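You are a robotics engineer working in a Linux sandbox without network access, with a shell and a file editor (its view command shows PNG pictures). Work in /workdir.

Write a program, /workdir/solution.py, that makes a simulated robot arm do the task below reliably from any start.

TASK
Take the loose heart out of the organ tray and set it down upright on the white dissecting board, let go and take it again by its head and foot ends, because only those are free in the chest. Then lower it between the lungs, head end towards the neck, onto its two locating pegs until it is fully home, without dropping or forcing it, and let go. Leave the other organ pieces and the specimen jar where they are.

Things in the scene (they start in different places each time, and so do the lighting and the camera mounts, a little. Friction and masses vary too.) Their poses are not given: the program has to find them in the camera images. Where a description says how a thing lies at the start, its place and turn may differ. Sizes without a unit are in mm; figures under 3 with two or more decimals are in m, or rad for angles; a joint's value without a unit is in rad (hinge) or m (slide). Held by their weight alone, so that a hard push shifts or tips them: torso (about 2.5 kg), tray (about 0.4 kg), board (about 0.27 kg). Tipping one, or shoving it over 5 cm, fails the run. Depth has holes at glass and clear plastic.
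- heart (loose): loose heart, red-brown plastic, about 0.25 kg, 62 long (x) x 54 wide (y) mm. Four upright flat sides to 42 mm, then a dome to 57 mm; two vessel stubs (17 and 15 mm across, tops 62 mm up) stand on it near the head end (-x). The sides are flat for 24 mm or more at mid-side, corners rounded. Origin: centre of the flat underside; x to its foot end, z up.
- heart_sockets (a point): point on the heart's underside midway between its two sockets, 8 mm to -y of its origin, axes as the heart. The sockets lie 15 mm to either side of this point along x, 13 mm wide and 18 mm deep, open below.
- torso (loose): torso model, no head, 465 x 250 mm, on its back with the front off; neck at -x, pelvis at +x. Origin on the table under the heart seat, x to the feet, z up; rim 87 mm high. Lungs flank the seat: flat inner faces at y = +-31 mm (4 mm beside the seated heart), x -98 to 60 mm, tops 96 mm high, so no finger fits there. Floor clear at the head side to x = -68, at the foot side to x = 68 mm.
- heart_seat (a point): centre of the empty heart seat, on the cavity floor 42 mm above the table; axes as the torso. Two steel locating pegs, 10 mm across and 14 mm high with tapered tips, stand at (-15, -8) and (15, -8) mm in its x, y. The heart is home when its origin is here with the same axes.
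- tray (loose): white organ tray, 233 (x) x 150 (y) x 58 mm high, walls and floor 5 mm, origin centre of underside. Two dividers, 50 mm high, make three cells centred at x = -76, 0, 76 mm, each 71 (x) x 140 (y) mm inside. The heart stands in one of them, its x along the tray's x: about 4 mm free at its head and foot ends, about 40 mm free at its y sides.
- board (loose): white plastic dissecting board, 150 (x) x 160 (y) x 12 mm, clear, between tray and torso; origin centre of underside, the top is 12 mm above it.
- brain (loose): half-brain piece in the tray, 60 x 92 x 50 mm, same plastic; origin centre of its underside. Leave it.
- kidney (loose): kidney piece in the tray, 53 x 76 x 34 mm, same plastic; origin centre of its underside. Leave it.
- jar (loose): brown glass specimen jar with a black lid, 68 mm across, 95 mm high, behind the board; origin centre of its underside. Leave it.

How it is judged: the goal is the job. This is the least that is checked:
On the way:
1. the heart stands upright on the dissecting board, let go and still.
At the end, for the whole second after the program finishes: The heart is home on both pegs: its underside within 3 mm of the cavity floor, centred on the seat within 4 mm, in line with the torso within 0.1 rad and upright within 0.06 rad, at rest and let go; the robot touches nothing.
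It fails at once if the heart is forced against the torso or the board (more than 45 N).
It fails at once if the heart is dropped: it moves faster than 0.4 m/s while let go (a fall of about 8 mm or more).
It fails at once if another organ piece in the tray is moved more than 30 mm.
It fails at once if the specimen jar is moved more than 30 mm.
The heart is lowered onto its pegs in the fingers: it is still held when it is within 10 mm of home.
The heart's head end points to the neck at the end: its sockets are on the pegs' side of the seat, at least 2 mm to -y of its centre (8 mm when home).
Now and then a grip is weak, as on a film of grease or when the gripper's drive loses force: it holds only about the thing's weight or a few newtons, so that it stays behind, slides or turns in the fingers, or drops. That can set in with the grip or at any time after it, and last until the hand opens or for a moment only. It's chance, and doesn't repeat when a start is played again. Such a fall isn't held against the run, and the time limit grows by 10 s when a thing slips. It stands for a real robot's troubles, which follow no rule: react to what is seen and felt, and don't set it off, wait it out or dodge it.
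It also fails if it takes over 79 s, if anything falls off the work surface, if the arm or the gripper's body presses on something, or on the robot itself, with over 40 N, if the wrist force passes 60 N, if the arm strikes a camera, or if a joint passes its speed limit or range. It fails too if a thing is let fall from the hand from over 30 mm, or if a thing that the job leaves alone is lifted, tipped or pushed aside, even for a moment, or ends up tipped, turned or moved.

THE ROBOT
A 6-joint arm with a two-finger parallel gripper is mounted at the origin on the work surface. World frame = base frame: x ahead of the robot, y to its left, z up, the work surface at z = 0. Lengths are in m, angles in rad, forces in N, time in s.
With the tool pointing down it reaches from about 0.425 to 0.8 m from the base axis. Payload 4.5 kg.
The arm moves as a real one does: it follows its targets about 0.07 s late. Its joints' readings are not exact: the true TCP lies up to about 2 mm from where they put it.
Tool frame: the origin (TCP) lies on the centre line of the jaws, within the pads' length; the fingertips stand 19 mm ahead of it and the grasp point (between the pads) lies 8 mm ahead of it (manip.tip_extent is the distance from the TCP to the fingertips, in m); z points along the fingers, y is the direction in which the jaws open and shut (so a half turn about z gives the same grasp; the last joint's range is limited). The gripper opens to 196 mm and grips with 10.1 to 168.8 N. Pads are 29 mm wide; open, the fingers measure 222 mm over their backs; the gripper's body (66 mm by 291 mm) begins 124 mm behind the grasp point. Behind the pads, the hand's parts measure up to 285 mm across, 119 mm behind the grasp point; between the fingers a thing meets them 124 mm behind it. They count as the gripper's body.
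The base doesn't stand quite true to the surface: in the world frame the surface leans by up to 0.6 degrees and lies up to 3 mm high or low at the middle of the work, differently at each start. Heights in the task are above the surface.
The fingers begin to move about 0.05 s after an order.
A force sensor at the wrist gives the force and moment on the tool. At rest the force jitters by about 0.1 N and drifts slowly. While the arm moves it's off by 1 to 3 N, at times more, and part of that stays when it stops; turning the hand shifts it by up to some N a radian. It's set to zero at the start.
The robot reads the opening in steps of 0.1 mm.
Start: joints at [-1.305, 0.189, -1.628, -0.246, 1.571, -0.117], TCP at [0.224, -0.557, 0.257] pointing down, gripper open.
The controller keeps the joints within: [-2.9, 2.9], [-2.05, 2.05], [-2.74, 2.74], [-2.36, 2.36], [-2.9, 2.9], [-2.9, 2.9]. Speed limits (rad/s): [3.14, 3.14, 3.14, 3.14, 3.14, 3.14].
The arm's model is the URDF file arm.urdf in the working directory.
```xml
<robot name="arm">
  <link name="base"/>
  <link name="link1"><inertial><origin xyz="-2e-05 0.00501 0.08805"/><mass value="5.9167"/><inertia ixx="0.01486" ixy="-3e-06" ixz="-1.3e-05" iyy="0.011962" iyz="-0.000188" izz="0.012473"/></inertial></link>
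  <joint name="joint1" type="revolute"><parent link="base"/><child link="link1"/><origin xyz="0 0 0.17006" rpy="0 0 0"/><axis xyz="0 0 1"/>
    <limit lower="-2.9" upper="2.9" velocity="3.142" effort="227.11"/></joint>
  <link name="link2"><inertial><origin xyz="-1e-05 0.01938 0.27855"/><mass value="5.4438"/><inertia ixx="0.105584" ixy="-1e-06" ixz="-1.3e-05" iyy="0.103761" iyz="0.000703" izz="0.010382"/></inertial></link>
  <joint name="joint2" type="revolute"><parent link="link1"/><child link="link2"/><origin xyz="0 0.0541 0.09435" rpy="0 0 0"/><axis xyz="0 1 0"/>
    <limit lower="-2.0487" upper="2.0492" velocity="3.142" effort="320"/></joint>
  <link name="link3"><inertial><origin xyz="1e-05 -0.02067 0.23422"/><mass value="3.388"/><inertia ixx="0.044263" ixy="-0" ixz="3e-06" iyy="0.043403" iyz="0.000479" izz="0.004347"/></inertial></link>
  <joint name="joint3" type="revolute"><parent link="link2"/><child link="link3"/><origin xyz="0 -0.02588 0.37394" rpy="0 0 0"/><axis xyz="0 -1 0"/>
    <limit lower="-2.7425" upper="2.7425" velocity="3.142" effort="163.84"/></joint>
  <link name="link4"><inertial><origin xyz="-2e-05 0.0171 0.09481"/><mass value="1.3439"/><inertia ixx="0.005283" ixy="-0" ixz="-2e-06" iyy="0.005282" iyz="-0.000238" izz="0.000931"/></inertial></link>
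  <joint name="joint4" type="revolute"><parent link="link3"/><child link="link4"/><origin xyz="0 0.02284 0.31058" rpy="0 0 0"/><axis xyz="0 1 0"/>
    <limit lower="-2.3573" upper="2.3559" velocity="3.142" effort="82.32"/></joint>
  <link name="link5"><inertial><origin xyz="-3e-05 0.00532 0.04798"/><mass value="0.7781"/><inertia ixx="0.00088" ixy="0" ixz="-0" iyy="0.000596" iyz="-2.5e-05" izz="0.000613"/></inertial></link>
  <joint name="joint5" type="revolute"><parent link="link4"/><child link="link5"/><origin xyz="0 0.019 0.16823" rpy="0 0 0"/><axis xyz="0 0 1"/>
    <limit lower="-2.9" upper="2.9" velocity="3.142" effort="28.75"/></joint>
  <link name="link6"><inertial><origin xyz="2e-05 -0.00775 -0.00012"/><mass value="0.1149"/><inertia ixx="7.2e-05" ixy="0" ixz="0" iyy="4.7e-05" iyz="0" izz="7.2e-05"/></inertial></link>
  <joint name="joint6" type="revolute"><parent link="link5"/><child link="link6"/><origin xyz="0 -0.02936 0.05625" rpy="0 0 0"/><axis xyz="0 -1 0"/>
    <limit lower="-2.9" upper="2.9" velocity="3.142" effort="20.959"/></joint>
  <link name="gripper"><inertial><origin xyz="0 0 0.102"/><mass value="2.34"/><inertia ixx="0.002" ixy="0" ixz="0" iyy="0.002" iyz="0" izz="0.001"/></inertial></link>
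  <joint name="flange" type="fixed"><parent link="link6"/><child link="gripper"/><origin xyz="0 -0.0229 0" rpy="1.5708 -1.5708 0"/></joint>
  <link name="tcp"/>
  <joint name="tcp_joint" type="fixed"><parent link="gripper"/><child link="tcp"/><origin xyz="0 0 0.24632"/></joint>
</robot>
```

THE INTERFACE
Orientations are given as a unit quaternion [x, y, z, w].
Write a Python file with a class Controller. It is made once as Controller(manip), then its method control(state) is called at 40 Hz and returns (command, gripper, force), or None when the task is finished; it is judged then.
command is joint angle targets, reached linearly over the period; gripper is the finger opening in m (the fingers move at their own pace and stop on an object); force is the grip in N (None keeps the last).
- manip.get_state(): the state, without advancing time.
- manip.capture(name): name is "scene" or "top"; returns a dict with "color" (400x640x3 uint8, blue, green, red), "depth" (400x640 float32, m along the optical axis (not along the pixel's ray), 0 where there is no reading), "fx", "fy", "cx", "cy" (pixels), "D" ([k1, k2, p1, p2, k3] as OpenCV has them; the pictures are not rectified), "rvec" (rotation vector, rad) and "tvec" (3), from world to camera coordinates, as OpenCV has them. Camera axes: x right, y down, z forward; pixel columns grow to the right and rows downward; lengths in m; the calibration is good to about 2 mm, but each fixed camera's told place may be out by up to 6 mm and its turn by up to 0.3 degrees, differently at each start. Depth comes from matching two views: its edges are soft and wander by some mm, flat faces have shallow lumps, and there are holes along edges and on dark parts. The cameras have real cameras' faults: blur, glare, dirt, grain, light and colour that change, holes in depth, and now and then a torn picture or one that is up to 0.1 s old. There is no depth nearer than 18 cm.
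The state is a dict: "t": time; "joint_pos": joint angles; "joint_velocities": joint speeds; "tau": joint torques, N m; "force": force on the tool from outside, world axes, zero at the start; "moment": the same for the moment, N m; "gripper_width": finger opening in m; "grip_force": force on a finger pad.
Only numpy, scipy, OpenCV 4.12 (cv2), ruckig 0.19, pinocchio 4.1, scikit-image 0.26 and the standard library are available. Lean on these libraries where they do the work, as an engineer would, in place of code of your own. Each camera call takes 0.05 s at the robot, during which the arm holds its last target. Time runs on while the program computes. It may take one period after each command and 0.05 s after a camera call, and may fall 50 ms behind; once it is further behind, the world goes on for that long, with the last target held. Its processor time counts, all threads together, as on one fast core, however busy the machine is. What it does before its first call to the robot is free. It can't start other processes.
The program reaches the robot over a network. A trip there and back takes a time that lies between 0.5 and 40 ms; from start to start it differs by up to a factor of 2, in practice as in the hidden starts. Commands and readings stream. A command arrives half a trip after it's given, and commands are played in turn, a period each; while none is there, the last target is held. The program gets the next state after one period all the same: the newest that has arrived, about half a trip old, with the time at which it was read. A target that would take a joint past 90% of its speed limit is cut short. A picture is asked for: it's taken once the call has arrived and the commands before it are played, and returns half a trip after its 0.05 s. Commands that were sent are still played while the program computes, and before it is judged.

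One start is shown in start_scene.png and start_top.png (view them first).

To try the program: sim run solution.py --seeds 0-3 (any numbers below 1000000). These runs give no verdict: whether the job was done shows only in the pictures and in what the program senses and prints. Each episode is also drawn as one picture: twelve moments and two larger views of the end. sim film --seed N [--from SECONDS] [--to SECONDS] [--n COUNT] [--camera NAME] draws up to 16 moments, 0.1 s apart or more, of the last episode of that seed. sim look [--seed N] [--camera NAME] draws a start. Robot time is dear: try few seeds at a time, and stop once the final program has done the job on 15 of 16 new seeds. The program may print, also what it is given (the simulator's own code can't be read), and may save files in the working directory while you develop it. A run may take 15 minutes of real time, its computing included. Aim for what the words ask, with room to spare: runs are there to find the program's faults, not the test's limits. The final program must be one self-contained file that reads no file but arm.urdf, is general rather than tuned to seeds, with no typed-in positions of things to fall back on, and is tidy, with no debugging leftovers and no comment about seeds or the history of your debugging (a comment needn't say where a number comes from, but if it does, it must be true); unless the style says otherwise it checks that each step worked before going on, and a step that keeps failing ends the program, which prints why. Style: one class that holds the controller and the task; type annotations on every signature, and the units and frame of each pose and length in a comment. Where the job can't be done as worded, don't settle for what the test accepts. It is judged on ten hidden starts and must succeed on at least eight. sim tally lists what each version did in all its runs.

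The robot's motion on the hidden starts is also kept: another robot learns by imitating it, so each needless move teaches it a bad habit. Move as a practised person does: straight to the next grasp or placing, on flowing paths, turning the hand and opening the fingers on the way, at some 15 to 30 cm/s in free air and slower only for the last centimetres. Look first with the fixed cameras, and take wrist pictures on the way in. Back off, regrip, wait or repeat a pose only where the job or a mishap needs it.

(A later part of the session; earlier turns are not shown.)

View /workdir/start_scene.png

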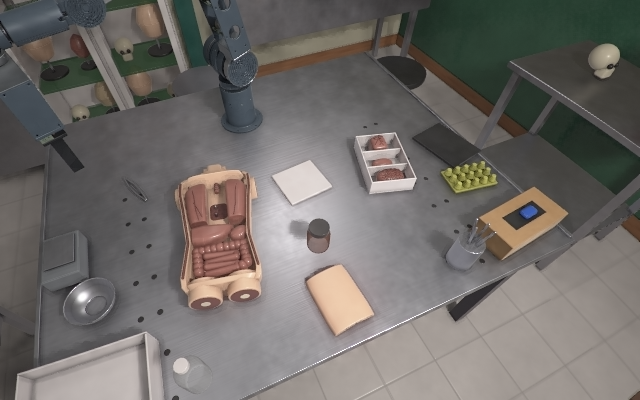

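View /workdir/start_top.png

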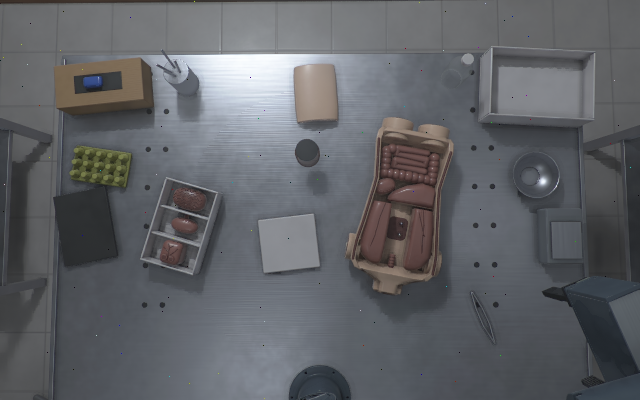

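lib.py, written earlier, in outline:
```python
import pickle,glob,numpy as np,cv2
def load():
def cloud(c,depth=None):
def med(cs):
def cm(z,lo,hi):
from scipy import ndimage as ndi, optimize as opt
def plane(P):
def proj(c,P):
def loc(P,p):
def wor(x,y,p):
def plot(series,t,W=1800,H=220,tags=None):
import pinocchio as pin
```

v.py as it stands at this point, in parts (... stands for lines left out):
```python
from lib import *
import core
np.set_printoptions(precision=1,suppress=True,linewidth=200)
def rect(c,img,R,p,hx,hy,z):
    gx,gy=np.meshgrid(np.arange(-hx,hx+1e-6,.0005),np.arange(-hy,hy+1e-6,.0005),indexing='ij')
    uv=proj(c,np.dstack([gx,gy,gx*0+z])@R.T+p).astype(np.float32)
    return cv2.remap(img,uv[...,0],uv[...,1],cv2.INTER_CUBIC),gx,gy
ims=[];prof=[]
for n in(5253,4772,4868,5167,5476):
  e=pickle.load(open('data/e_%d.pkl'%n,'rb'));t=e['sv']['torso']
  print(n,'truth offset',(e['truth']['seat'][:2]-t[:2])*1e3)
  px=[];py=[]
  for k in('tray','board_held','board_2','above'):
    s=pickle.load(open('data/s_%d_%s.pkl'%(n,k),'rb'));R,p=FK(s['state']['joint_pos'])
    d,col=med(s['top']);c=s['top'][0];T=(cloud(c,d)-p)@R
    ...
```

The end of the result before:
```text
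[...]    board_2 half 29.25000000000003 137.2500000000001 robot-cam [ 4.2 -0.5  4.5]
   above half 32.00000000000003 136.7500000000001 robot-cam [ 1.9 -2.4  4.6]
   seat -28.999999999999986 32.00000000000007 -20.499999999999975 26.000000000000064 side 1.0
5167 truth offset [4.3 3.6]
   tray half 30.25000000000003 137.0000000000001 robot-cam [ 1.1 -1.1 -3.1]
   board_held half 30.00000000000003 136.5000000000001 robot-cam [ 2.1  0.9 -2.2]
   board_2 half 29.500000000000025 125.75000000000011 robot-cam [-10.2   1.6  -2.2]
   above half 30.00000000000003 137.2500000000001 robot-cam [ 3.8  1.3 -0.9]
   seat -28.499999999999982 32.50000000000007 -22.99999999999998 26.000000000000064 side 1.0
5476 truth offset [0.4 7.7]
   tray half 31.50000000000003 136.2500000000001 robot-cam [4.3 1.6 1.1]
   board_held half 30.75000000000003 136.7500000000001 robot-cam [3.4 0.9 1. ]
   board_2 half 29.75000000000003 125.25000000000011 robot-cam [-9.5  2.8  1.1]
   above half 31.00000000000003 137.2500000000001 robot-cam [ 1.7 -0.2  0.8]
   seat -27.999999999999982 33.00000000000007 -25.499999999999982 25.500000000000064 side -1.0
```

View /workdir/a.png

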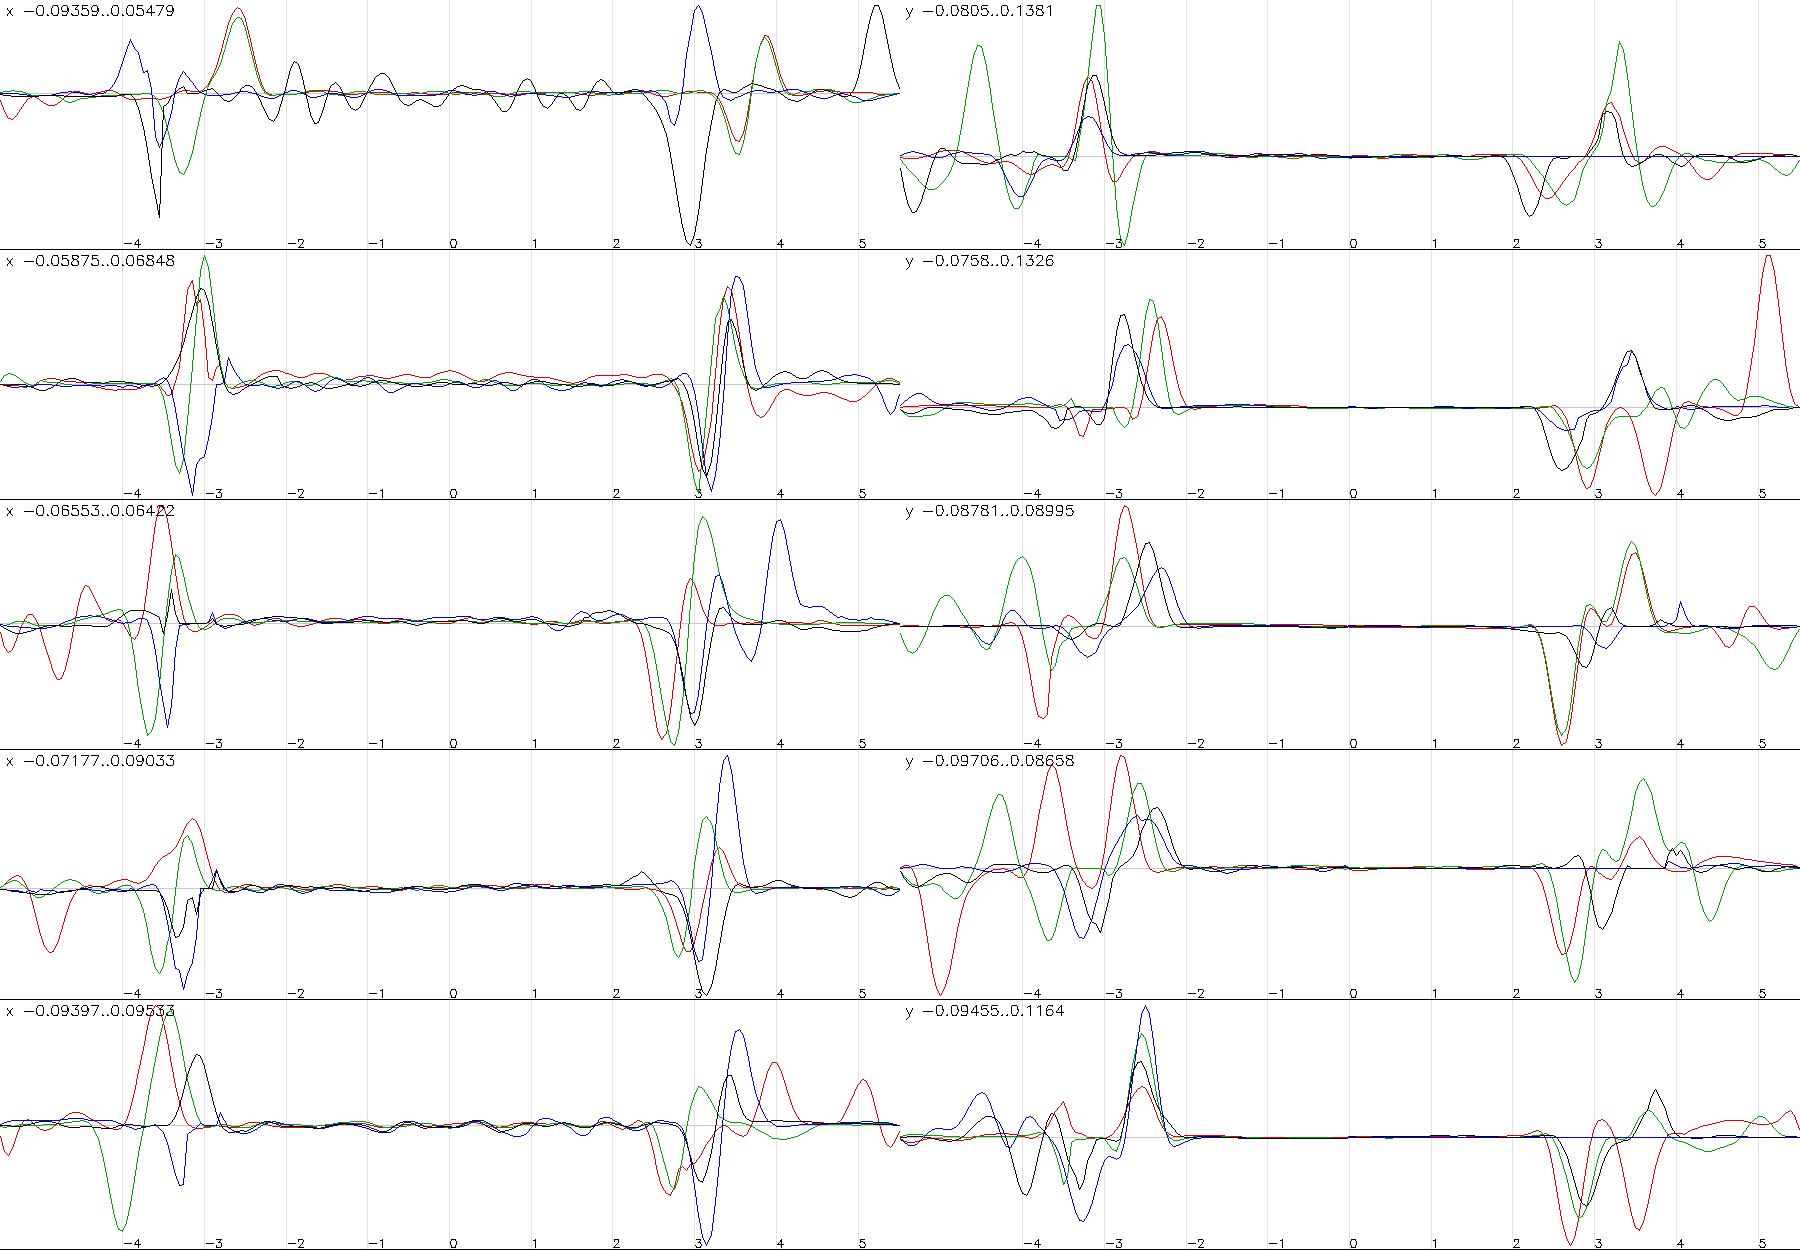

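```bash
cd /workdir; cat > solution.py <<'E'
"""Move the heart from the organ tray, by way of the dissecting board, onto its pegs in the torso.

Lengths are in m, angles in rad, forces in N and times in s, unless a comment says mm.

Frames
  base:  the robot's world frame.
  seen:  the world frame as the top camera's told pose has it, with z above the table.
  tool:  origin at the TCP, z along the fingers, y along the jaws' travel.
  A thing's own frame is as in the task description.

Poses are arrays (x, y, z, yaw). A hand pose is the TCP's, in the base frame, with the tool
pointing down and yaw the heading of its x axis. A thing's pose is its origin's, in the seen frame.

Things are found by fitting height models to the top camera's depth. That camera's told pose is too
rough for the pegs, so whenever the hand stands still to grip or let go, the camera sights the plate
on the hand's back, and the sightings refine the map from the seen frame to the base frame. The grip
by the sides and the grip by the ends together centre the heart in the hand; the wrist force guides
the last millimetres.
"""
from collections import deque
from typing import Any, Generator, Optional

import cv2
import numpy as np
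import pinocchio as pin
from scipy import ndimage, optimize, special

Array = np.ndarray
View = dict[str, Any]            # one camera's merged pictures, see Controller._look
Leg = tuple[Array, float]        # hand pose to go to (base frame), speed in m/s
Steps = Generator[None, None, Any]  # an action that yields once per control period

PERIOD = 0.025                   # s

# Height models: boxes (x0, x1, y0, y1, top), in mm in the thing's frame; later ones overwrite.
TORSO = [(-125, 255, -100, 100, 85), (-105, -40, -125, 125, 85), (-172, -120, -35, 35, 85),
         (250, 300, -88, 88, 82), (55, 235, -80, 80, 72), (-98, 60, -88, 88, 94),
         (-108, 72, -31, 31, 42)]
TRAY = [(-116.5, 116.5, -75, 75, 58), (-111.5, 111.5, -70, 70, 5),
        (-40.5, -35.5, -70, 70, 50), (35.5, 40.5, -70, 70, 50)]
CELLS = (-76, 0, 76)             # mm, tray frame: x of the cells' centres
FULL_TRAY = TRAY + [(x - 28, x + 28, -35, 35, 45) for x in CELLS]
BOARD = [(-75, 75, -80, 80, 12)]
HEART = [(-31, 31, -27, 27, 47), (-25, 25, -21, 21, 56)]

# Sizes in m; heights are above the table unless noted.
HEART_LENGTH, HEART_WIDTH = 0.062, 0.054
HEART_TOP = 0.056                # the dome's crown, above the heart's underside
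TRAY_FLOOR, BOARD_TOP = 0.005, 0.012
SEAT_FLOOR, PEG_TOP, LUNG_TOP = 0.042, 0.056, 0.096
PATCH_HALF = (0.0305, 0.0255)    # dark patch that marks the seat: half sizes along torso x, y
PLATE_HALF = (0.0305, 0.1368)    # bright plate on the hand's back: half sizes along tool x, y
PLATE_Z = -0.24632               # that plate's place along tool z
WORK_AREA = (0.3, 0.85, -0.6, 0.6)  # (x0, x1, y0, y1), seen frame: where things are looked for

GRIP_HEIGHT = 0.035              # TCP above the underside of the held heart
OVER_TRAY, OVER_TORSO = 0.088, 0.124  # height of the heart's underside while it is carried
TRAVEL_HEIGHT = 0.150            # height of the TCP of the empty hand
INNER_REACH = 0.42               # paths keep this far from the base axis
TURN_OPENING = 0.100             # lets the fingers circle the standing heart
GRIP_FORCE = 20.0                # N: ample for the weight, yet slides before the heart is forced
WRIST_RANGE = 2.75               # rad, usable range of the last joint
FAST, BRISK, SLOW, CREEP = 0.28, 0.15, 0.05, 0.018  # m/s
TURN_SPEED = 1.8                 # rad/s
MAX_ATTEMPTS = 6


class Controller:
    """The task, written as a generator, with the perception and motion it needs."""

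    def __init__(self, manip: Any) -> None:
        self.manip = manip
        self.model = pin.buildModelFromUrdf("arm.urdf")
        self.data = self.model.createData()
        self.tcp_frame = self.model.getFrameId("tcp")
        self.task = self._run()
        self.state: dict[str, Any] = {}
        self.forces: deque[Array] = deque(maxlen=20)  # recent wrist forces, base axes
        self.free_force = np.zeros(3)      # wrist force just before the last contact, base axes
        self.joints = np.zeros(6)          # joint targets
        self.hand = np.zeros(4)            # target hand pose, base frame
        self.opening = 0.0                 # target finger opening, m
        self.held_width: Optional[float] = None  # opening on the heart while it is held, m
        self.grip_height = GRIP_HEIGHT     # TCP above the held heart's underside, m
        self.grip_yaw = 0.0                # hand yaw minus the held heart's yaw
        self.rays: dict[str, Array] = {}   # per camera: pixel rays at unit depth, camera frame
        self.table = np.zeros(3)           # table plane z = a x + b y + c, told world frame
        self.eye = np.zeros(3)             # top camera's place, told world frame
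        self.sightings: list[Array] = []   # weighted equations (6 factors, value) for the next
        self.correction = np.zeros(6)      # told world to base: shift, rotation vector about eye
        self.torso = self.tray = self.board = np.zeros(4)  # poses, seen frame
        self.backdrop = np.zeros((0, 0))   # per top pixel: height seen without the heart, m
        self.staged = False                # the heart has stood on the board

    def control(self, state: dict[str, Any]) -> Optional[tuple[Array, float, float]]:
        """Advance the task by one period."""
        if not self.state:
            self.joints = np.array(state["joint_pos"], float)
            self.hand = self._hand_pose(self.joints)
            self.opening = state["gripper_width"]
        self.state = state
        self.forces.append(np.array(state["force"], float))
        try:
            next(self.task)
        except StopIteration:
            return None
        except RuntimeError as reason:
            print(f"Giving up: {reason}.")
            return None
        self.joints = self._solve_joints(self.hand)
        return self.joints, self.opening, GRIP_FORCE

    # ------------------------------------------------------------------ the task

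    def _run(self) -> Steps:
        """Survey the table, then work on the heart, from wherever it is, until it is home."""
        heart, points = self._survey()
        for _ in range(MAX_ATTEMPTS):
            mishap = yield from self._attempt(heart, points)
            if mishap is None:
                print("The heart is home.")
                return
            print(f"At {self.state['t']:.1f} s: {mishap}.")
            if self.held_width is not None:
                yield from self._set_on_board(OVER_TORSO)
            heart, points = yield from self._find_heart_again()
        raise RuntimeError(f"the heart is not home after {MAX_ATTEMPTS} attempts")

    def _attempt(self, heart: Array, points: Array) -> Steps:
        """Take the heart (pose, amid points; seen frame) home. Returns None or what went wrong."""
        self.staged = self.staged or self._on_board(heart)
        if self._on_board(heart) or (self.staged and self._in_chest(heart)):
            turn = self._wrap(self.torso[3] - heart[3])
            if not (yield from self._take(heart, True, HEART_LENGTH + 0.024, self.torso, turn)):
                return "the grip by the ends failed"
        else:
            by_ends, opening = self._free_grasp(heart, points)
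            turn = float(np.clip(self._wrap(self.torso[3] - heart[3]), -np.pi / 2, np.pi / 2))
            if not (yield from self._take(heart, by_ends, opening, self.board, turn)):
                return "the grip failed"
            height = OVER_TORSO if self._covers(TORSO, self.torso, heart, 0.04) else OVER_TRAY
            if not (yield from self._set_on_board(height, turn)):
                return "the heart slipped or was stopped on its way to the board"
            self.staged = True
            if by_ends:
                return "the heart is on the board, but not centred between its sides"
            if not (yield from self._regrip_by_ends()):
                return "the grip by the ends failed"
        if not (yield from self._seat()):
            return "the heart slipped or would not go onto its pegs"
        if not (yield from self._let_go_and_check()):
            return "the heart is not seen on its seat"
        return None

    def _take(self, heart: Array, by_ends: bool, opening: float, goal: Array, turn: float) -> Steps:
        """Come down on the heart and grip it, to be turned by turn on its way to goal.

        heart and goal are poses in the seen frame; opening is in m. Returns whether it is held.
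        """
        place = self._to_base(heart)
        grasp = place + [0, 0, GRIP_HEIGHT, 0]
        grasp[3] = self._jaw_yaw(place, by_ends, goal, turn)
        above = self._at_height(grasp, max(TRAVEL_HEIGHT, grasp[2] + 0.08))
        self.opening = opening
        if not (yield from self._move((above, FAST), (grasp + [0, 0, 0.055, 0], BRISK),
                                      (grasp, 1.5 * SLOW))):
            return False
        held = yield from self._grip(HEART_LENGTH if by_ends else HEART_WIDTH)
        self.grip_height = self.hand[2] - self._to_base(heart)[2]
        self.grip_yaw = self.hand[3] - place[3]
        return held

    def _set_on_board(self, height: float, turn: float = 0.0) -> Steps:
        """Carry the heart at height (m above the table), turn it, stand it on the board, let go.

        Returns whether it met the board where expected, so that it stands as it was held.
        """
        goal = self._carrying(self.board, BOARD_TOP)
        goal[3] = self.hand[3] + turn
        level = max(goal[2] - BOARD_TOP + height, self.hand[2] + 0.02)
        lifted = self._at_height(self.hand, level - 0.008)
        clear = self._at_height(lifted + 0.65 * (goal - lifted), level)
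        legs = [(lifted, BRISK), (clear, FAST), (goal + [0, 0, 0.032, 0], FAST),
                (goal + [0, 0, 0.005, 0], SLOW), (goal - [0, 0, 0.005, 0], CREEP)]
        touched = not (yield from self._move(*legs))
        if self.held_width is not None and np.linalg.norm((self.hand - goal)[:2]) > 0.01:
            high = max(level, self.hand[2]) + 0.035
            touched = not (yield from self._move(
                (self._at_height(self.hand, high), SLOW), (self._at_height(goal, high), BRISK),
                *legs[2:]))
            if self.held_width is not None and np.linalg.norm((self.hand - goal)[:2]) > 0.01:
                raise RuntimeError("the way to the board is blocked")
        if self.held_width is None:
            return False
        excess = self._hand_pose(self.state["joint_pos"])[2] - goal[2]
        if excess > 0.004:
            yield from self._press_flat(goal[2])
        yield from self._release(TURN_OPENING)
        if self.held_width is None:
            self._sight_hand(self._look("top", 3))
        return touched and abs(excess) <= 0.004

    def _press_flat(self, lowest: float) -> Steps:
        """Press on lightly, down to lowest (TCP z, base frame), to right a heart that has turned."""
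        while self.hand[2] > lowest and self.forces[-1][2] - self.free_force[2] < 14.0:
            self.hand = self.hand - [0, 0, CREEP * PERIOD, 0]
            yield

    def _regrip_by_ends(self) -> Steps:
        """Turn the open fingers a quarter round the standing heart and grip. Returns if it is held."""
        heart = self.hand - [0, 0, 0, self.grip_yaw]  # base frame
        heart[2] = self._to_base(self.board + [0, 0, BOARD_TOP, 0])[2]
        grasp = heart + [0, 0, GRIP_HEIGHT, 0]
        grasp[3] = self._jaw_yaw(heart, True, self.torso, self._wrap(self.torso[3] - heart[3]))
        if not (yield from self._move((grasp, SLOW))):
            return False
        self.grip_height = GRIP_HEIGHT
        self.grip_yaw = grasp[3] - heart[3]
        return (yield from self._grip(HEART_LENGTH))

    def _seat(self) -> Steps:
        """Carry the heart to the chest and lower it onto the pegs. Returns whether it got home."""
        home = self._carrying(self.torso, SEAT_FLOOR)
        home[3] = self.hand[3] + self._wrap(home[3] - self.hand[3])
        table = home[2] - SEAT_FLOOR  # TCP z at which the heart's underside is at table height
        way = home - self.hand
        if np.linalg.norm(way[:2]) < 0.04:
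            legs = [(self._at_height(self.hand, table + PEG_TOP + 0.012), SLOW),
                    (self._at_height(home, table + PEG_TOP + 0.012), SLOW)]
        else:
            legs = [(self._at_height(self.hand, table + 0.075), BRISK),
                    (self._at_height(self.hand + 0.12 * way, table + OVER_TORSO), 0.8 * FAST),
                    (self._at_height(home, table + OVER_TORSO), FAST),
                    (self._at_height(home, table + LUNG_TOP + 0.008), 1.5 * SLOW)]
        aim = home.copy()
        trials = [(0, 4), (0, -4), (4, 0), (-4, 0), (5, 4), (-5, 4), (5, -4), (-5, -4)]  # mm, torso
        for _ in range(12):
            if legs[-1][0][2] > table + PEG_TOP + 0.003:
                legs.append((self._at_height(aim, table + PEG_TOP + 0.003), SLOW))
            touched = not (yield from self._move(
                *legs, (self._at_height(aim, home[2] - 0.005), CREEP)))
            if self.held_width is None or np.linalg.norm((self.hand - home)[:2]) > 0.02:
                return False
            height = self._hand_pose(self.state["joint_pos"])[2] - table  # of the underside
            if not touched or height < SEAT_FLOOR + 0.004:
                return True
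            yield from self._wait(0.15)
            push = np.mean(list(self.forces)[-3:], axis=0) - self.free_force
            sideways = np.linalg.norm(push[:2])
            aim = self.hand.copy()
            if sideways > max(1.5, 0.45 * push[2]):  # on a taper or a lung's edge: give way
                aim[:2] += 0.002 * push[:2] / sideways
                legs = [(aim + [0, 0, 0.0005, 0], CREEP)]
            elif push[2] < 1.5:                      # only a graze
                legs = [(aim, CREEP)]
            elif height < PEG_TOP - 0.004:           # home, having sunk a little in the fingers
                return True
            else:                                    # flat on the pegs' or lungs' tops: try nearby
                on_lung = height > LUNG_TOP - 0.006
                usable = [trial for trial in trials if not (on_lung and trial[0])]
                if not usable or (not on_lung and height > PEG_TOP + 0.004):
                    return False
                trials.remove(usable[0])
                aim[:2] = home[:2] + self._rotation(self.torso[3])[:2, :2] @ usable[0] * 1e-3
                legs = [(self.hand + [0, 0, 0.004, 0], SLOW), (aim + [0, 0, 0.004, 0], CREEP)]
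        return False

    def _let_go_and_check(self) -> Steps:
        """Open, rise clear, and return whether the scene camera sees the heart at its home height."""
        yield from self._release(HEART_LENGTH + 0.020)
        yield from self._move((self.hand + [0, 0, 0.03, 0], 2 * SLOW),
                              (self.hand + [0, 0, 0.15, 0], 0.8 * FAST))
        yield from self._wait(0.1)
        points = self._above_table(self._look("scene", 3))[0].reshape(-1, 3)
        crown = points[self._within((-0.02, 0.02, -0.015, 0.015), self.torso, points)
                       & (points[:, 2] < TRAVEL_HEIGHT), 2]
        return len(crown) > 20 and abs(np.median(crown) - SEAT_FLOOR - HEART_TOP) < 0.007

    def _find_heart_again(self) -> Steps:
        """Swing out of the top camera's way. Returns the heart's pose and the points, seen frame."""
        self.opening = max(self.opening, HEART_LENGTH + 0.020)
        raised = self._at_height(self.hand, max(self.hand[2], TRAVEL_HEIGHT + 0.04))
        swing = -np.copysign(0.7, self.hand[1])
        for angle in (swing, -swing):
            aside = np.r_[self._rotation(angle) @ raised[:3], raised[3]]
            aside[3] = self._jaw_yaw(aside, False, aside, 0.0)
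            yield from self._move((self._at_height(self.hand, raised[2]), BRISK), (aside, FAST))
            yield from self._wait(0.15)
            points = self._above_table(self._look("top", 5), self.table)[0]
            heart = self._moved_heart(points)
            if heart is not None:
                return heart, points.reshape(-1, 3)
        raise RuntimeError("the heart is not to be seen standing upright anywhere")

    def _on_board(self, heart: Array) -> bool:
        """Whether the heart (pose, seen frame) stands well within the board's top."""
        return self._covers(BOARD, self.board, heart, -0.025) and heart[2] < BOARD_TOP + 0.006

    def _in_chest(self, heart: Array) -> bool:
        """Whether the heart (pose, seen frame) stands between the lungs, head towards the neck."""
        return (bool(self._within((-0.012, 0.012, -0.008, 0.008), self.torso, heart))
                and abs(self._wrap(heart[3] - self.torso[3])) < 0.2 and heart[2] < PEG_TOP + 0.006)

    def _free_grasp(self, heart: Array, points: Array) -> tuple[bool, float]:
        """Choose (by the ends?, opening in m) with room for the fingers; inputs in the seen frame."""
        points = points[points[:, 2] < TRAVEL_HEIGHT]
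        x, y = np.abs(self._local(heart, points))
        for by_ends, play in ((False, 0.030), (True, 0.024), (False, 0.014), (True, 0.014)):
            size, along, across = (HEART_LENGTH, x, y) if by_ends else (HEART_WIDTH, y, x)
            under = points[(along > size / 2 + 0.010) & (along < (size + play) / 2 + 0.014)
                           & (across < 0.017), 2]
            if np.count_nonzero(under > heart[2] + 0.022) <= 0.2 * len(under):
                return by_ends, size + play
        raise RuntimeError("there is no room for the fingers beside the heart")

    # ------------------------------------------------------------------ motion

    def _move(self, *legs: Leg) -> Steps:
        """Flow through the legs' hand poses (base frame), rounding the corners.

        Returns True on arrival, or False after stopping for a contact or the loss of the heart.
        """
        path = self._plan(legs)
        speeds = np.linalg.norm(np.gradient(path, PERIOD, axis=0) * [1, 1, 1, 0.1], axis=1)
        # The force reading is disturbed by motion, so the contact threshold grows with speed.
        limits = 3.0 + 35.0 * ndimage.maximum_filter1d(speeds, 17, mode="nearest")
        start_force = self.forces[-1]
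        for i, pose in enumerate(path):
            if self._heart_lost():
                step = pose - self.hand
                for share in np.linspace(0.85, 0.0, 6):
                    self.hand = self.hand + share * step
                    yield
                return False
            before = np.median(list(self.forces)[:12], axis=0) if i >= 20 else start_force
            if np.linalg.norm(self.forces[-1] - before) > limits[i] + (4.0 if i < 8 else 0.0):
                self.free_force = before
                self.hand = path[max(i - 3, 0)]  # the arm lags its target by about this much
                return False
            self.hand = pose
            yield
        return True

    def _plan(self, legs: tuple[Leg, ...]) -> Array:
        """Hand poses (base frame), one per period, along the legs, smoothed in time."""
        parts = [self.hand[None]]
        for goal, speed in legs:
            start = parts[-1][-1]
            duration = max(np.linalg.norm((goal - start)[:3]) / speed,
                           abs(goal[3] - start[3]) / TURN_SPEED)
            line = np.linspace(start, goal, int(duration / PERIOD) + 2)
            radius = np.linalg.norm(line[:, :2], axis=1, keepdims=True)
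            line[:, :2] *= np.maximum(1.0, min(INNER_REACH, radius[0, 0], radius[-1, 0]) / radius)
            parts.append(line[1:])
        window = np.hanning(19)
        padded = np.pad(np.vstack(parts), ((7, 8), (0, 0)), mode="edge")
        return ndimage.convolve1d(padded, window / window.sum(), axis=0, mode="nearest")

    def _wait(self, duration: float) -> Steps:
        """Hold still for duration s."""
        for _ in range(round(duration / PERIOD)):
            yield

    def _grip(self, width: float) -> Steps:
        """Close gently on the heart, width m between the pads. Returns whether it is firmly held."""
        start = self.opening
        for _ in range(2):
            while self.opening > width - 0.020:
                far = self.opening > width + 0.014 or self.opening < width - 0.003
                self.opening -= (0.16 if far else 0.06) * PERIOD
                yield
            self._sight_hand(self._look("top", 3))
            yield
            if abs(self.state["gripper_width"] - width) > 0.003:
                break
            if self.state["grip_force"] > 0.5 * GRIP_FORCE:
                self.held_width = self.state["gripper_width"]
                return True
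            yield from self._release(start)
        yield from self._release(start)
        return False

    def _release(self, opening: float) -> Steps:
        """Open the fingers to opening m, and wait until they are well on their way."""
        self.held_width = None
        self.opening = opening
        for _ in range(40):
            yield
            if self.state["gripper_width"] > min(opening - 0.008, HEART_LENGTH + 0.008):
                return
        raise RuntimeError("the fingers do not open")

    def _heart_lost(self) -> bool:
        """Notice that the fingers have closed in where the heart was."""
        if (self.held_width is None or self.state["grip_force"] > 0.5
                or self.state["gripper_width"] > self.held_width - 0.004):
            return False
        self.held_width = None
        return True

    def _jaw_yaw(self, heart: Array, by_ends: bool, goal: Array, turn: float) -> float:
        """Nearest hand yaw for the grip on heart that leaves the wrist room to turn on to goal.

        heart is a pose in the base frame; of the pose goal only the rough bearing matters.
        """
        yaws = heart[3] + by_ends * np.pi / 2 + np.pi * np.arange(-3, 4)
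        wrist = np.maximum(np.abs(np.arctan2(heart[1], heart[0]) - yaws),
                           np.abs(np.arctan2(goal[1], goal[0]) - yaws - turn))
        cost = np.abs(yaws - self.hand[3]) + 0.01 * wrist + 100 * np.maximum(wrist - WRIST_RANGE, 0)
        return float(yaws[np.argmin(cost)])

    def _carrying(self, thing: Array, height: float) -> Array:
        """Hand pose (base frame) with the held heart height m above thing's pose (seen frame)."""
        return self._to_base(thing + [0, 0, height, 0]) + [0, 0, self.grip_height, self.grip_yaw]

    def _tool(self, joints: Array) -> pin.SE3:
        """The tool frame in the base frame."""
        pin.framesForwardKinematics(self.model, self.data, np.asarray(joints, float))
        return self.data.oMf[self.tcp_frame].copy()

    def _hand_pose(self, joints: Array) -> Array:
        """The hand pose (base frame) at the given joint angles."""
        tool = self._tool(joints)
        return np.r_[tool.translation, np.arctan2(tool.rotation[1, 0], tool.rotation[0, 0])]

    def _solve_joints(self, hand: Array) -> Array:
        """Joint angles for a hand pose (base frame) close to the last one."""
        rotation = self._rotation(hand[3]) @ np.diag([1.0, -1.0, -1.0])
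        joints = self.joints.copy()
        for _ in range(3):
            tool = self._tool(joints)
            error = np.r_[hand[:3] - tool.translation, pin.log3(rotation @ tool.rotation.T)]
            jacobian = pin.computeFrameJacobian(self.model, self.data, joints, self.tcp_frame,
                                                pin.LOCAL_WORLD_ALIGNED)
            joints += np.linalg.solve(jacobian.T @ jacobian + 1e-6 * np.eye(6), jacobian.T @ error)
        return joints

    # ------------------------------------------------------------------ finding things

    def _survey(self) -> tuple[Array, Array]:
        """Locate torso, tray and board. Returns the heart's pose and the points, seen frame."""
        for _ in range(3):
            view = self._look("top", 5)
            image, self.table = self._above_table(view)
            self.eye = view["eye"]
            points = image[image[..., 2] < TRAVEL_HEIGHT]
            self.torso, torso_error = self._locate(TORSO, points, WORK_AREA, 2 * np.pi)
            self.tray, tray_error = self._locate(FULL_TRAY, points, WORK_AREA, np.pi)
            between = np.repeat((self.torso + self.tray)[:2] / 2, 2) + [-0.15, 0.15, -0.15, 0.15]
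            self.board, board_error = self._locate(BOARD, points, tuple(between), np.pi)
            heart = self._heart_in_tray(points)
            if max(torso_error, tray_error) < 0.016 and board_error < 0.0035 and heart is not None:
                self.torso = self._refine_seat(view, points)
                self.backdrop = np.where(self._covers(HEART, heart, image, 0.006),
                                         TRAY_FLOOR, image[..., 2])
                self._sight_hand(view)
                return heart, points
        raise RuntimeError("the torso, the tray, the board or the heart cannot be made out")

    def _locate(self, model: list, points: Array, area: tuple, span: float) -> tuple[Array, float]:
        """Find a thing by its height model, with its origin in area and its yaw within span.

        points, area (x0, x1, y0, y1) and the pose returned are in the seen frame. The mean height
        misfit (m) is returned with the pose.
        """
        cell = 0.008
        outline = self._outline(model, 0.02)
        reach = int(np.hypot(max(np.abs(outline[:2])), outline[3]) / cell) + 1
        corner = np.array(area[::2]) - reach * cell
        shape = ((np.array(area[1::2]) - area[::2]) / cell).astype(int) + 2 * reach + 1
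        index = np.rint((points[:, :2] - corner) / cell).astype(int)
        inside = ((index >= 0) & (index < shape)).all(axis=1)
        flat = np.ravel_multi_index(index[inside].T, shape)
        heights = (np.bincount(flat, points[inside, 2], shape.prod())
                   / np.maximum(np.bincount(flat, minlength=shape.prod()), 1))
        heights = heights.reshape(shape).astype(np.float32)
        grid = np.dstack(np.mgrid[-reach:reach + 1, -reach:reach + 1]) * cell
        best_score, best = np.inf, np.zeros(4)
        for yaw in np.arange(-span / 2, span / 2, np.pi / 24):
            pose = np.array([0, 0, 0, yaw])
            mask = self._within(outline, pose, grid).astype(np.float32)
            template = self._relief(model, pose, grid).astype(np.float32)
            scores = cv2.matchTemplate(heights, template, cv2.TM_SQDIFF, mask=mask) / mask.sum()
            if scores.min() < best_score:
                place = np.array(np.unravel_index(scores.argmin(), scores.shape))
                best_score, best = scores.min(), np.r_[corner + (place + reach) * cell, 0, yaw]
        return self._fit(model, best, points[self._within(outline, best, points)][::2])

    def _fit(self, model: list, guess: Array, points: Array,
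             ground: Optional[Array] = None) -> tuple[Array, float]:
        """Adjust a pose's x, y and yaw to the points (seen frame); also returns the misfit in m.

        ground holds the height that each point would have without the thing.
        """
        scale = np.array([[0.015, 0, 0, 0], [0, 0.015, 0, 0], [0, 0, 0, 0.3]])

        def misfit(change: Array) -> Array:
            return self._relief(model, guess + change @ scale, points, ground) - points[:, 2]

        result = optimize.least_squares(misfit, np.zeros(3), bounds=(-1, 1), loss="soft_l1",
                                        f_scale=0.005, ftol=1e-4, gtol=None, max_nfev=25)
        return guess + result.x @ scale, float(np.abs(result.fun).mean())

    def _heart_in_tray(self, points: Array) -> Optional[Array]:
        """The pose of the piece in the tray that is shaped like the heart (all in the seen frame)."""
        fits = []
        for x in CELLS:
            cell = self.tray + np.r_[self._rotation(self.tray[3]) @ [x * 1e-3, 0, TRAY_FLOOR], 0]
            near = points[self._within((-0.036, 0.036, -0.055, 0.055), cell, points)]
            pose, error = self._fit(HEART, cell, near, self._relief(TRAY, self.tray, near))
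            fits.append((error, *pose[:3], self.tray[3]))
        error, *pose = min(fits)
        return self._head_first(np.array(pose), points) if error < 0.009 else None

    def _moved_heart(self, image: Array) -> Optional[Array]:
        """The pose of the upright heart that stands out from the backdrop, if there is one.

        image holds a point per top pixel; it and the pose are in the seen frame.
        """
        low = image[..., 2] < TRAVEL_HEIGHT + 0.015
        new = low & (image[..., 2] > self.backdrop + 0.025)
        labels, count = ndimage.label(ndimage.binary_opening(new, np.ones((7, 7))))
        if count == 0:
            return None
        blob = image[labels == 1 + np.argmax(np.bincount(labels.ravel())[1:])]
        centre = np.median(blob, axis=0)
        distance = np.linalg.norm(image[..., :2] - centre[:2], axis=-1)
        base = np.median(image[distance < 0.012, 2]) - HEART_TOP
        near = low & (distance < 0.052) & np.isfinite(self.backdrop)
        fits = [self._fit(HEART, np.r_[centre[:2], base, yaw], image[near], self.backdrop[near])
                for yaw in np.arange(0, np.pi, np.pi / 8)]
        pose, error = fits[int(np.argmin([error for _, error in fits]))]
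        return self._head_first(pose, image[near]) if error < 0.009 else None

    def _head_first(self, heart: Array, points: Array) -> Optional[Array]:
        """The heart's pose (seen frame) with -x at the end where the stubs are, if one is higher."""
        ends = [points[self._within((x - 0.007, x + 0.007, -0.017, 0.017), heart, points), 2]
                for x in (-0.016, 0.016)]
        if min(map(len, ends)) < 15:
            return None
        rise = ends[0].mean() - ends[1].mean()
        if abs(rise) < 0.001:
            return None
        return np.r_[heart[:3], self._wrap(heart[3] + (np.pi if rise < 0 else 0.0))]

    def _refine_seat(self, view: View, points: Array) -> Array:
        """The torso's pose (seen frame), centred on the lungs' gap and then on the seat's patch."""
        chest = points[self._within((-0.06, 0.09, -0.055, 0.055), self.torso, points)]
        torso = np.r_[self._fit(TORSO, self.torso, chest)[0][:3], self.torso[3]]
        axes = self._rotation(torso[3])
        seat = np.r_[torso[:2], self.table @ [*torso[:2], 1] + SEAT_FLOOR]  # told world frame
        far_side = np.sign(axes[:, 1] @ (seat - self.eye))  # a lung hides the nearer side
        for axis, sides in ((0, (-1, 1)), (1, (far_side,))):
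            shifts = []
            for side in sides:
                normal = side * axes[:, axis]
                offset = self._edge(view, seat + PATCH_HALF[axis] * normal, normal,
                                    np.linspace(-0.014, 0.014, 15)[:, None] * axes[:, 1 - axis],
                                    0.005, True)
                if offset is not None:
                    shifts.append(offset * normal[:2])
            if shifts:
                torso[:2] += np.mean(shifts, axis=0)
        return torso

    # ------------------------------------------------------------------ cameras

    def _look(self, name: str, count: int) -> View:
        """The median of count pictures: log brightness, and a point per pixel (told world frame)."""
        shots = [self.manip.capture(name) for _ in range(count)]
        shot = shots[0]
        matrix = np.array([[shot["fx"], 0, shot["cx"]], [0, shot["fy"], shot["cy"]], [0, 0, 1]])
        distortion, rvec, tvec = (np.array(shot[key], float).ravel() for key in ("D", "rvec", "tvec"))
        rows, columns = shot["depth"].shape
        if name not in self.rays:
            pixels = np.dstack(np.meshgrid(np.arange(columns), np.arange(rows))).astype(np.float32)
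            flat = cv2.undistortPoints(pixels.reshape(-1, 1, 2), matrix, distortion)
            self.rays[name] = cv2.convertPointsToHomogeneous(flat).reshape(rows, columns, 3)
        depth = self._median([s["depth"] for s in shots])
        grey = self._median([cv2.cvtColor(s["color"], cv2.COLOR_BGR2GRAY) for s in shots])
        rotation = cv2.Rodrigues(rvec)[0]
        eye = -rotation.T @ tvec
        points = cv2.transform(self.rays[name] * np.where(depth > 0, depth, np.nan)[..., None],
                               np.c_[rotation.T, eye])
        return {"points": points, "brightness": np.log(grey.astype(np.float32) + 10), "eye": eye,
                "projection": (rvec, tvec, matrix, distortion)}

    def _above_table(self, view: View, plane: Optional[Array] = None) -> tuple[Array, Array]:
        """A view's points with z above the table, and the table's plane (fitted if not given)."""
        points = view["points"].copy()
        if plane is None:
            sample = points[::4, ::4]
            sample = sample[self._within(WORK_AREA, np.zeros(4), sample)
                            & (np.abs(sample[..., 2]) < 0.03)]
            design = np.c_[sample[:, :2], np.ones(len(sample))]
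            plane = np.array([0, 0, np.median(sample[:, 2])])
            for tolerance in (0.012, 0.007, 0.004, 0.004):
                on = np.abs(design @ plane - sample[:, 2]) < tolerance
                plane = np.linalg.lstsq(design[on], sample[on, 2], rcond=None)[0]
        points[..., 2] -= points[..., 0] * plane[0] + points[..., 1] * plane[1] + plane[2]
        return points, plane

    def _sample(self, view: View, image: Array, places: Array) -> Array:
        """Values of a view's image at a 2-D grid of places (told world frame); NaN outside it."""
        pixels = cv2.projectPoints(places.reshape(-1, 3), *view["projection"])[0]
        pixels = pixels.reshape(*places.shape[:2], 2).astype(np.float32)
        return cv2.remap(image, pixels, None, cv2.INTER_LINEAR, borderValue=(np.nan,) * 3)

    def _edge(self, view: View, middle: Array, normal: Array, stations: Array, search: float,
              dark_inside: bool) -> Optional[float]:
        """How far (m) a level patch's straight edge lies outside the place where it is expected.

        The edge is expected at middle + stations with the outward unit normal (told world frame)
        and is sought within search m of there. None if it is hidden or too faint.
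        """
        step, margin = 0.0005, 0.012
        offsets = np.arange(-search - margin, search + 0.003, step)
        places = middle + stations[:, None] + offsets[:, None] * normal
        strip = self._sample(view, view["brightness"], places)
        hidden = self._sample(view, view["points"], places)[..., 2] > middle[2] + 0.025
        strip = strip[np.isfinite(strip).all(axis=1) & ~hidden[:, np.abs(offsets) < search].any(axis=1)]
        if len(strip) < 6:
            return None
        slope = ndimage.gaussian_filter1d(strip.mean(axis=0), 2, order=1, mode="nearest")
        slope = slope if dark_inside else -slope
        # The true edge is the first from the inside: marks further out have one before them.
        inner = np.array([np.abs(slope[max(i - 22, 0):max(i - 10, 1)]).max()
                          for i in range(len(slope))])
        score = np.where(np.abs(offsets) <= search, slope - 2 * inner, -np.inf)
        best = int(np.argmax(score))
        if score[best] < 0.003:
            return None
        peak = slice(best - 4, best + 5)
        return float(np.average(offsets[peak], weights=np.maximum(slope[peak], 0) ** 2))

    def _sight_hand(self, view: View) -> None:
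        """Refine the map to the base frame from the plate on the still hand's back."""
        tool = self._tool(self.manip.get_state()["joint_pos"])
        across, along, down = tool.rotation.T
        centre = tool.translation + PLATE_Z * down           # base frame
        expected = centre - self._displacement(centre) @ self.correction  # told world frame
        face = (np.linspace(0.05, 0.115, 16)[:, None, None] * along
                + np.linspace(-0.016, 0.016, 9)[:, None] * across)
        for side in (-1, 1):
            heights = self._sample(view, view["points"], expected + side * face)[..., 2]
            heights = heights[np.abs(heights - expected[2]) < 0.015]
            if len(heights) >= 40:
                self._add_sighting(centre + side * face.mean(axis=(0, 1)), -down,
                                   centre[2] - np.median(heights), 0.0007)
                expected[2] = np.median(heights)
        lengthwise = np.linspace(0.04, 0.12, 21)
        for normal, half, stations, spread in (
                (along, PLATE_HALF[1], np.linspace(-0.016, 0.016, 17)[:, None] * across, 0.0006),
                (across, PLATE_HALF[0], np.r_[-lengthwise, lengthwise][:, None] * along, 0.001)):
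            for outward in (normal, -normal):
                offset = self._edge(view, expected + half * outward, outward, stations,
                                    0.013, False)
                if offset is not None:
                    self._add_sighting(centre + half * outward, outward,
                                       (centre - expected) @ outward - offset, spread)
        self._update_correction()

    def _add_sighting(self, place: Array, direction: Array, shift: float, spread: float) -> None:
        """Note that the base frame puts place shift +- spread m further along direction than seen."""
        self.sightings.append(np.r_[direction @ self._displacement(place), shift] / spread)

    def _update_correction(self) -> None:
        """Fit the camera's pose error to the sightings, giving little weight to stray ones."""
        rows = np.reshape(self.sightings, (-1, 7))
        prior = np.diag(1 / np.repeat([0.004, 0.0025], 3))  # likely errors: m, rad
        weights = np.ones(len(rows))
        for _ in range(8):
            self.correction = np.linalg.lstsq(
                np.vstack([rows[:, :6] * weights[:, None], prior]),
                np.r_[rows[:, 6] * weights, np.zeros(6)], rcond=None)[0]
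            weights = 1 / np.hypot(1, (rows[:, :6] @ self.correction - rows[:, 6]) / 2)

    def _displacement(self, place: Array) -> Array:
        """The 3 x 6 matrix from a camera pose error to the shift (m) of place (told world frame)."""
        return np.c_[np.eye(3), -pin.skew(place - self.eye)]

    def _to_base(self, pose: Array) -> Array:
        """A pose in the seen frame, brought into the base frame."""
        place = np.r_[pose[:2], pose[2] + self.table @ [*pose[:2], 1]]
        return np.r_[place + self._displacement(place) @ self.correction,
                     pose[3] + self.correction[5]]

    # ------------------------------------------------------------------ geometry

    def _relief(self, model: list, pose: Array, points: Array,
                ground: Optional[Array] = None) -> Array:
        """Heights (m) of a model at pose under the points (seen frame), with softened edges."""
        x, y = self._local(pose, points)
        heights = np.zeros_like(x) if ground is None else ground.astype(float)
        for x0, x1, y0, y1, top in np.array(model) * 1e-3:
            depth = np.minimum(np.minimum(x - x0, x1 - x), np.minimum(y - y0, y1 - y))
            heights += special.expit(depth / 0.002) * (pose[2] + top - heights)
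        return heights

    def _covers(self, model: list, pose: Array, points: Array, margin: float) -> Array:
        """Which points lie over a model at pose (seen frame), grown by margin m."""
        return self._within(self._outline(model, margin), pose, points)

    def _within(self, box: tuple, pose: Array, points: Array) -> Array:
        """Which points lie over box (x0, x1, y0, y1; m in the frame that pose describes)."""
        x, y = self._local(pose, points)
        return (x > box[0]) & (x < box[1]) & (y > box[2]) & (y < box[3])

    @staticmethod
    def _outline(model: list, margin: float) -> tuple[float, float, float, float]:
        """A model's bounds (x0, x1, y0, y1) in m in its own frame, grown by margin m."""
        low, high = np.min(model, axis=0) * 1e-3 - margin, np.max(model, axis=0) * 1e-3 + margin
        return low[0], high[1], low[2], high[3]

    @staticmethod
    def _local(pose: Array, points: Array) -> tuple[Array, Array]:
        """x and y (m) of points in the frame that pose describes; both are given in one frame."""
        x, y = points[..., 0] - pose[0], points[..., 1] - pose[1]
        cos, sin = np.cos(pose[3]), np.sin(pose[3])
        return cos * x + sin * y, cos * y - sin * x

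    @staticmethod
    def _at_height(pose: Array, z: float) -> Array:
        """The pose with its z (m, same frame) replaced."""
        return np.array([pose[0], pose[1], z, pose[3]])

    @staticmethod
    def _rotation(yaw: float) -> Array:
        """The rotation matrix for yaw about z."""
        return pin.rpy.rpyToMatrix(0.0, 0.0, float(yaw))

    @staticmethod
    def _wrap(angle: float) -> float:
        """The angle, brought within +-pi."""
        return float((angle + np.pi) % (2 * np.pi) - np.pi)

    @staticmethod
    def _median(images: list[Array]) -> Array:
        """The per-pixel median of an odd number of images."""
        return np.sort(np.stack(images, axis=-1), axis=-1)[..., len(images) // 2]
E
cat > off.py <<'E'
from lib import *
import solution as S,time,itertools
np.set_printoptions(precision=1,suppress=True,linewidth=200)
class M:
    def set(s,d):s.d=d;s.it={k:itertools.cycle(d[k]) for k in('top','scene') if k in d}
    def capture(s,n):return next(s.it[n])
    def get_state(s):return s.d['state']
if __name__=='__main__':
  for d in load():
    m=M();m.set(d);c=S.Controller(m);t=time.process_time()
    L=c._locate;er=[]
    def l(*a):r=L(*a);er.append(r[1]*1e3);return r
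    c._locate=l
    h,p=c._survey()
    print(c.torso*1e3,c.tray*1e3,h*1e3,np.array(er),len(c.sightings),c._free_grasp(h,p),round(time.process_time()-t,2))
  for n in(5253,4772,4868,5167,5476):
    e=pickle.load(open('data/e_%d.pkl'%n,'rb'));m=M();c=S.Controller(m);print(n)
    for k in('start','tray','board_held','board_2','above'):
        m.set(pickle.load(open('data/s_%d_%s.pkl'%(n,k),'rb')));t=time.process_time();n0=len(c.sightings)
        if k=='start':c._survey()
        else:c._sight_hand(c._look('top',3))
        r=np.reshape(c.sightings,(-1,7))[n0:]
        print('  ',k,(c._to_base(c.torso+[0,0,.042+.035,0])[:3]-e['truth']['seat'][:3])*1e3,c.correction*1e3,r[:,:6]@c.correction-r[:,6],round(time.process_time()-t,3))
E
OMP_NUM_THREADS=1 OPENBLAS_NUM_THREADS=1 python off.py
```

```text
[ 559.4 -211.8    0.   172.7] [570.9 386.    0.  -55.1] [568.5 389.9   5.  -55.1] [ 8.1 10.7  1.7] 3 (False, 0.08399999999999999) 1.28
[ 478.6  304.1    0.  -182.8] [ 487.5 -234.3    0.   130.2] [ 561.7 -223.2    5.   130.2] [9.2 8.7 1.6] 3 (False, 0.08399999999999999) 1.16
[ 480.8 -297.3    0.    18.6] [ 480.7  264.3    0.  -211. ] [ 478.8  264.1    5.  -211. ] [8.8 8.8 1.6] 3 (False, 0.08399999999999999) 1.09
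[ 488.5  397.9    0.  -150.7] [ 465.9 -181.     0.  -194.3] [ 542.6 -192.     5.  -194.3] [10.6  8.1  1.7] 3 (False, 0.08399999999999999) 1.83
[ 527.9  208.4    0.  -151.9] [ 548.3 -341.6    0.  -265.9] [ 620.2 -363.1    5.  -265.9] [ 8.2 10.4  1.6] 3 (False, 0.08399999999999999) 1.7
[ 470.  -183.4    0.   -96.8] [ 518.2  410.1    0.  -273. ] [ 446.   430.9    5.  -273. ] [ 8.  10.3  2. ] 3 (False, 0.08399999999999999) 1.86
[518.6 255.8   0.  -29.5] [ 547.3 -301.     0.  -100.2] [ 623.9 -305.3    5.  -100.2] [8.6 9.3 1.6] 3 (False, 0.08399999999999999) 1.64
[ 550.2 -227.2    0.  -118.5] [569.5 346.5   0.  200.5] [568.  344.2   5.  200.5] [ 8.1 10.1  1.6] 1 (False, 0.08399999999999999) 1.14
[509.2 254.1   0.  118.5] [ 539.9 -347.8    0.   -77.5] [ 614.9 -351.5    5.   -77.5] [8.2 9.7 1.7] 3 (False, 0.08399999999999999) 1.39
[ 506.6 -337.3    0.   102.7] [517.2 203.6   0.  247.3] [589.7 225.    5.  247.3] [9.7 8.7 2. ] 3 (False, 0.08399999999999999) 1.87
[ 576.5  239.     0.  -130.5] [ 548.  -333.6    0.   193.5] [ 623.  -315.6    5.   193.5] [8.7 9.  1.6] 4 (False, 0.08399999999999999) 1.75
[ 474.4 -211.6    0.  -133.4] [521.5 360.4   0.  137.2] [594.8 373.6   5.  137.2] [8.4 9.9 1.9] 3 (False, 0.08399999999999999) 1.17
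5253
   start [-0.3 -2.  -0.2] [-4.9 -2.5 -1.4 -0.4  1.3 -0.9] [0.1 0.2 0. ] 1.028
   tray [ 0.6 -2.2 -0.6] [-4.  -2.8 -1.8 -0.3  1.4 -1.5] [-0.3  1.8  3.5  0.8 -0.4  0.5] 0.034
   board_held [ 0.9 -2.2 -1.2] [-4.  -2.2 -2.3 -0.8  1.2 -1.7] [-0.2  1.1  6.   0.3 -0.1  0.2] 0.035
   board_2 [ 0.6 -2.1 -1.4] [-3.9 -2.  -2.5 -0.9  1.4 -1.5] [0.5 0.3 2.2 4.1] 0.034
   above [ 0.6 -1.2 -1.4] [-3.9 -1.1 -2.5 -0.9  1.4 -0.9] [ 0.  -0.3 -0.2  2.  -0.7] 0.034
4772
   start [-1.3 -4.9 -2. ] [-1.9 -1.4 -4.3  0.5  0.3 -0.3] [0.2 0.1 0. ] 1.174
   tray [-0.9 -1.1 -1.8] [-1.7  1.1 -3.7  1.6 -0.8 -3.5] [-0.5  0.9 -0.1 -2.3 -0.5  0.2] 0.038
   board_held [-0.2 -1.3 -2.1] [-1.2  0.8 -4.   1.7 -0.7 -2.7] [-0.   0.9 -0.5 -0.2 -0.8 -0.1] 0.046
   board_2 [-0.1 -1.4 -2.1] [-0.9  0.6 -4.   1.8 -0.5 -2.4] [ 0.2 -0.1 -0.9  0.5] 0.044
   above [ 0.3 -1.5 -2.3] [-0.7  0.  -4.   2.1 -0.4 -1.5] [-0.3  0.6  0.1 -0.1 -1.2  2.4] 0.043
4868
   start [-4.6 -8.   3.3] [-2.3 -5.6  3.4 -2.3  0.9 -0. ] [-0.1  0.2  0.3] 1.28
   tray [ 1.9 -1.7  5.6] [ 3.3 -2.3  4.7  0.2 -0.7  2.2] [-0.9  2.1 -0.1 -0.7  0.1  0.2] 0.054
   board_held [ 1.5 -1.5  4.9] [ 2.8 -1.3  4.2 -0.4 -0.8  2.2] [-0.2  0.8  0.5 -0.5  0.2 -0.9] 0.033
   board_2 [ 1.7 -1.3  5.1] [ 2.6 -1.4  4.4 -0.2 -1.   1.8] [-0.6  0.   0.5 -0.7] 0.04
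   above [ 1.  -1.2  5.3] [ 2.1 -1.4  4.4 -0.1 -1.3  3.2] [-0.1 -0.3 -0.6  0.2  0.9 -0.1] 0.04
5167
   start [-3.2 -6.5 -4.8] [-0.8 -3.  -3.1 -0.2 -0.   0.2] [0.1 0.1 0.2] 2.391
   tray [-2.2 -4.5 -3.6] [-0.4 -2.9 -2.4  1.5 -0.8  0.8] [-0.7  2.1  0.4 -0.3 -0.6  0.6] 0.04
   board_held [ 0.  -3.4 -3.2] [ 1.  -2.6 -2.1  2.2 -0.7 -2.6] [-0.5  0.5  1.6 -2.4 -0.9 -0.3] 0.041
   board_2 [ 0.1 -3.2 -3.2] [ 0.9 -2.4 -2.1  2.2 -0.7 -3. ] [-0.   0.2  0.  -0.8] 0.036
   above [ 1.1 -2.9 -3. ] [ 1.4 -2.3 -1.9  2.5 -0.7 -5. ] [-0.6  2.   0.3  1.2 -1.2] 0.047
5476
   start [ 1.2 -8.4  5.2] [-0.7 -0.3 -0.  -0.1  0.2 -0.1] [0.] 3.478
   tray [ 2.3 -6.2  5.4] [-0.   0.3  0.4  1.8 -1.  -4.3] [-1.   1.  -1.  -1.3 -0.   2.9] 0.046
   board_held [ 3.9 -6.6  5.8] [ 0.4  0.2  0.7  1.6 -1.9 -3.9] [-0.6  0.2 -0.3  0.1 -1.1  1.6] 0.048
   board_2 [ 3.6 -6.6  5.8] [ 0.3  0.1  0.7  1.6 -1.8 -4. ] [ 0.1  0.1 -0.4  0.3] 0.044
   above [ 4.2 -6.8  5.8] [ 0.9 -0.2  0.7  1.6 -1.5 -2.6] [-0.2  1.1  0.3 -0.6  1.6] 0.041
```

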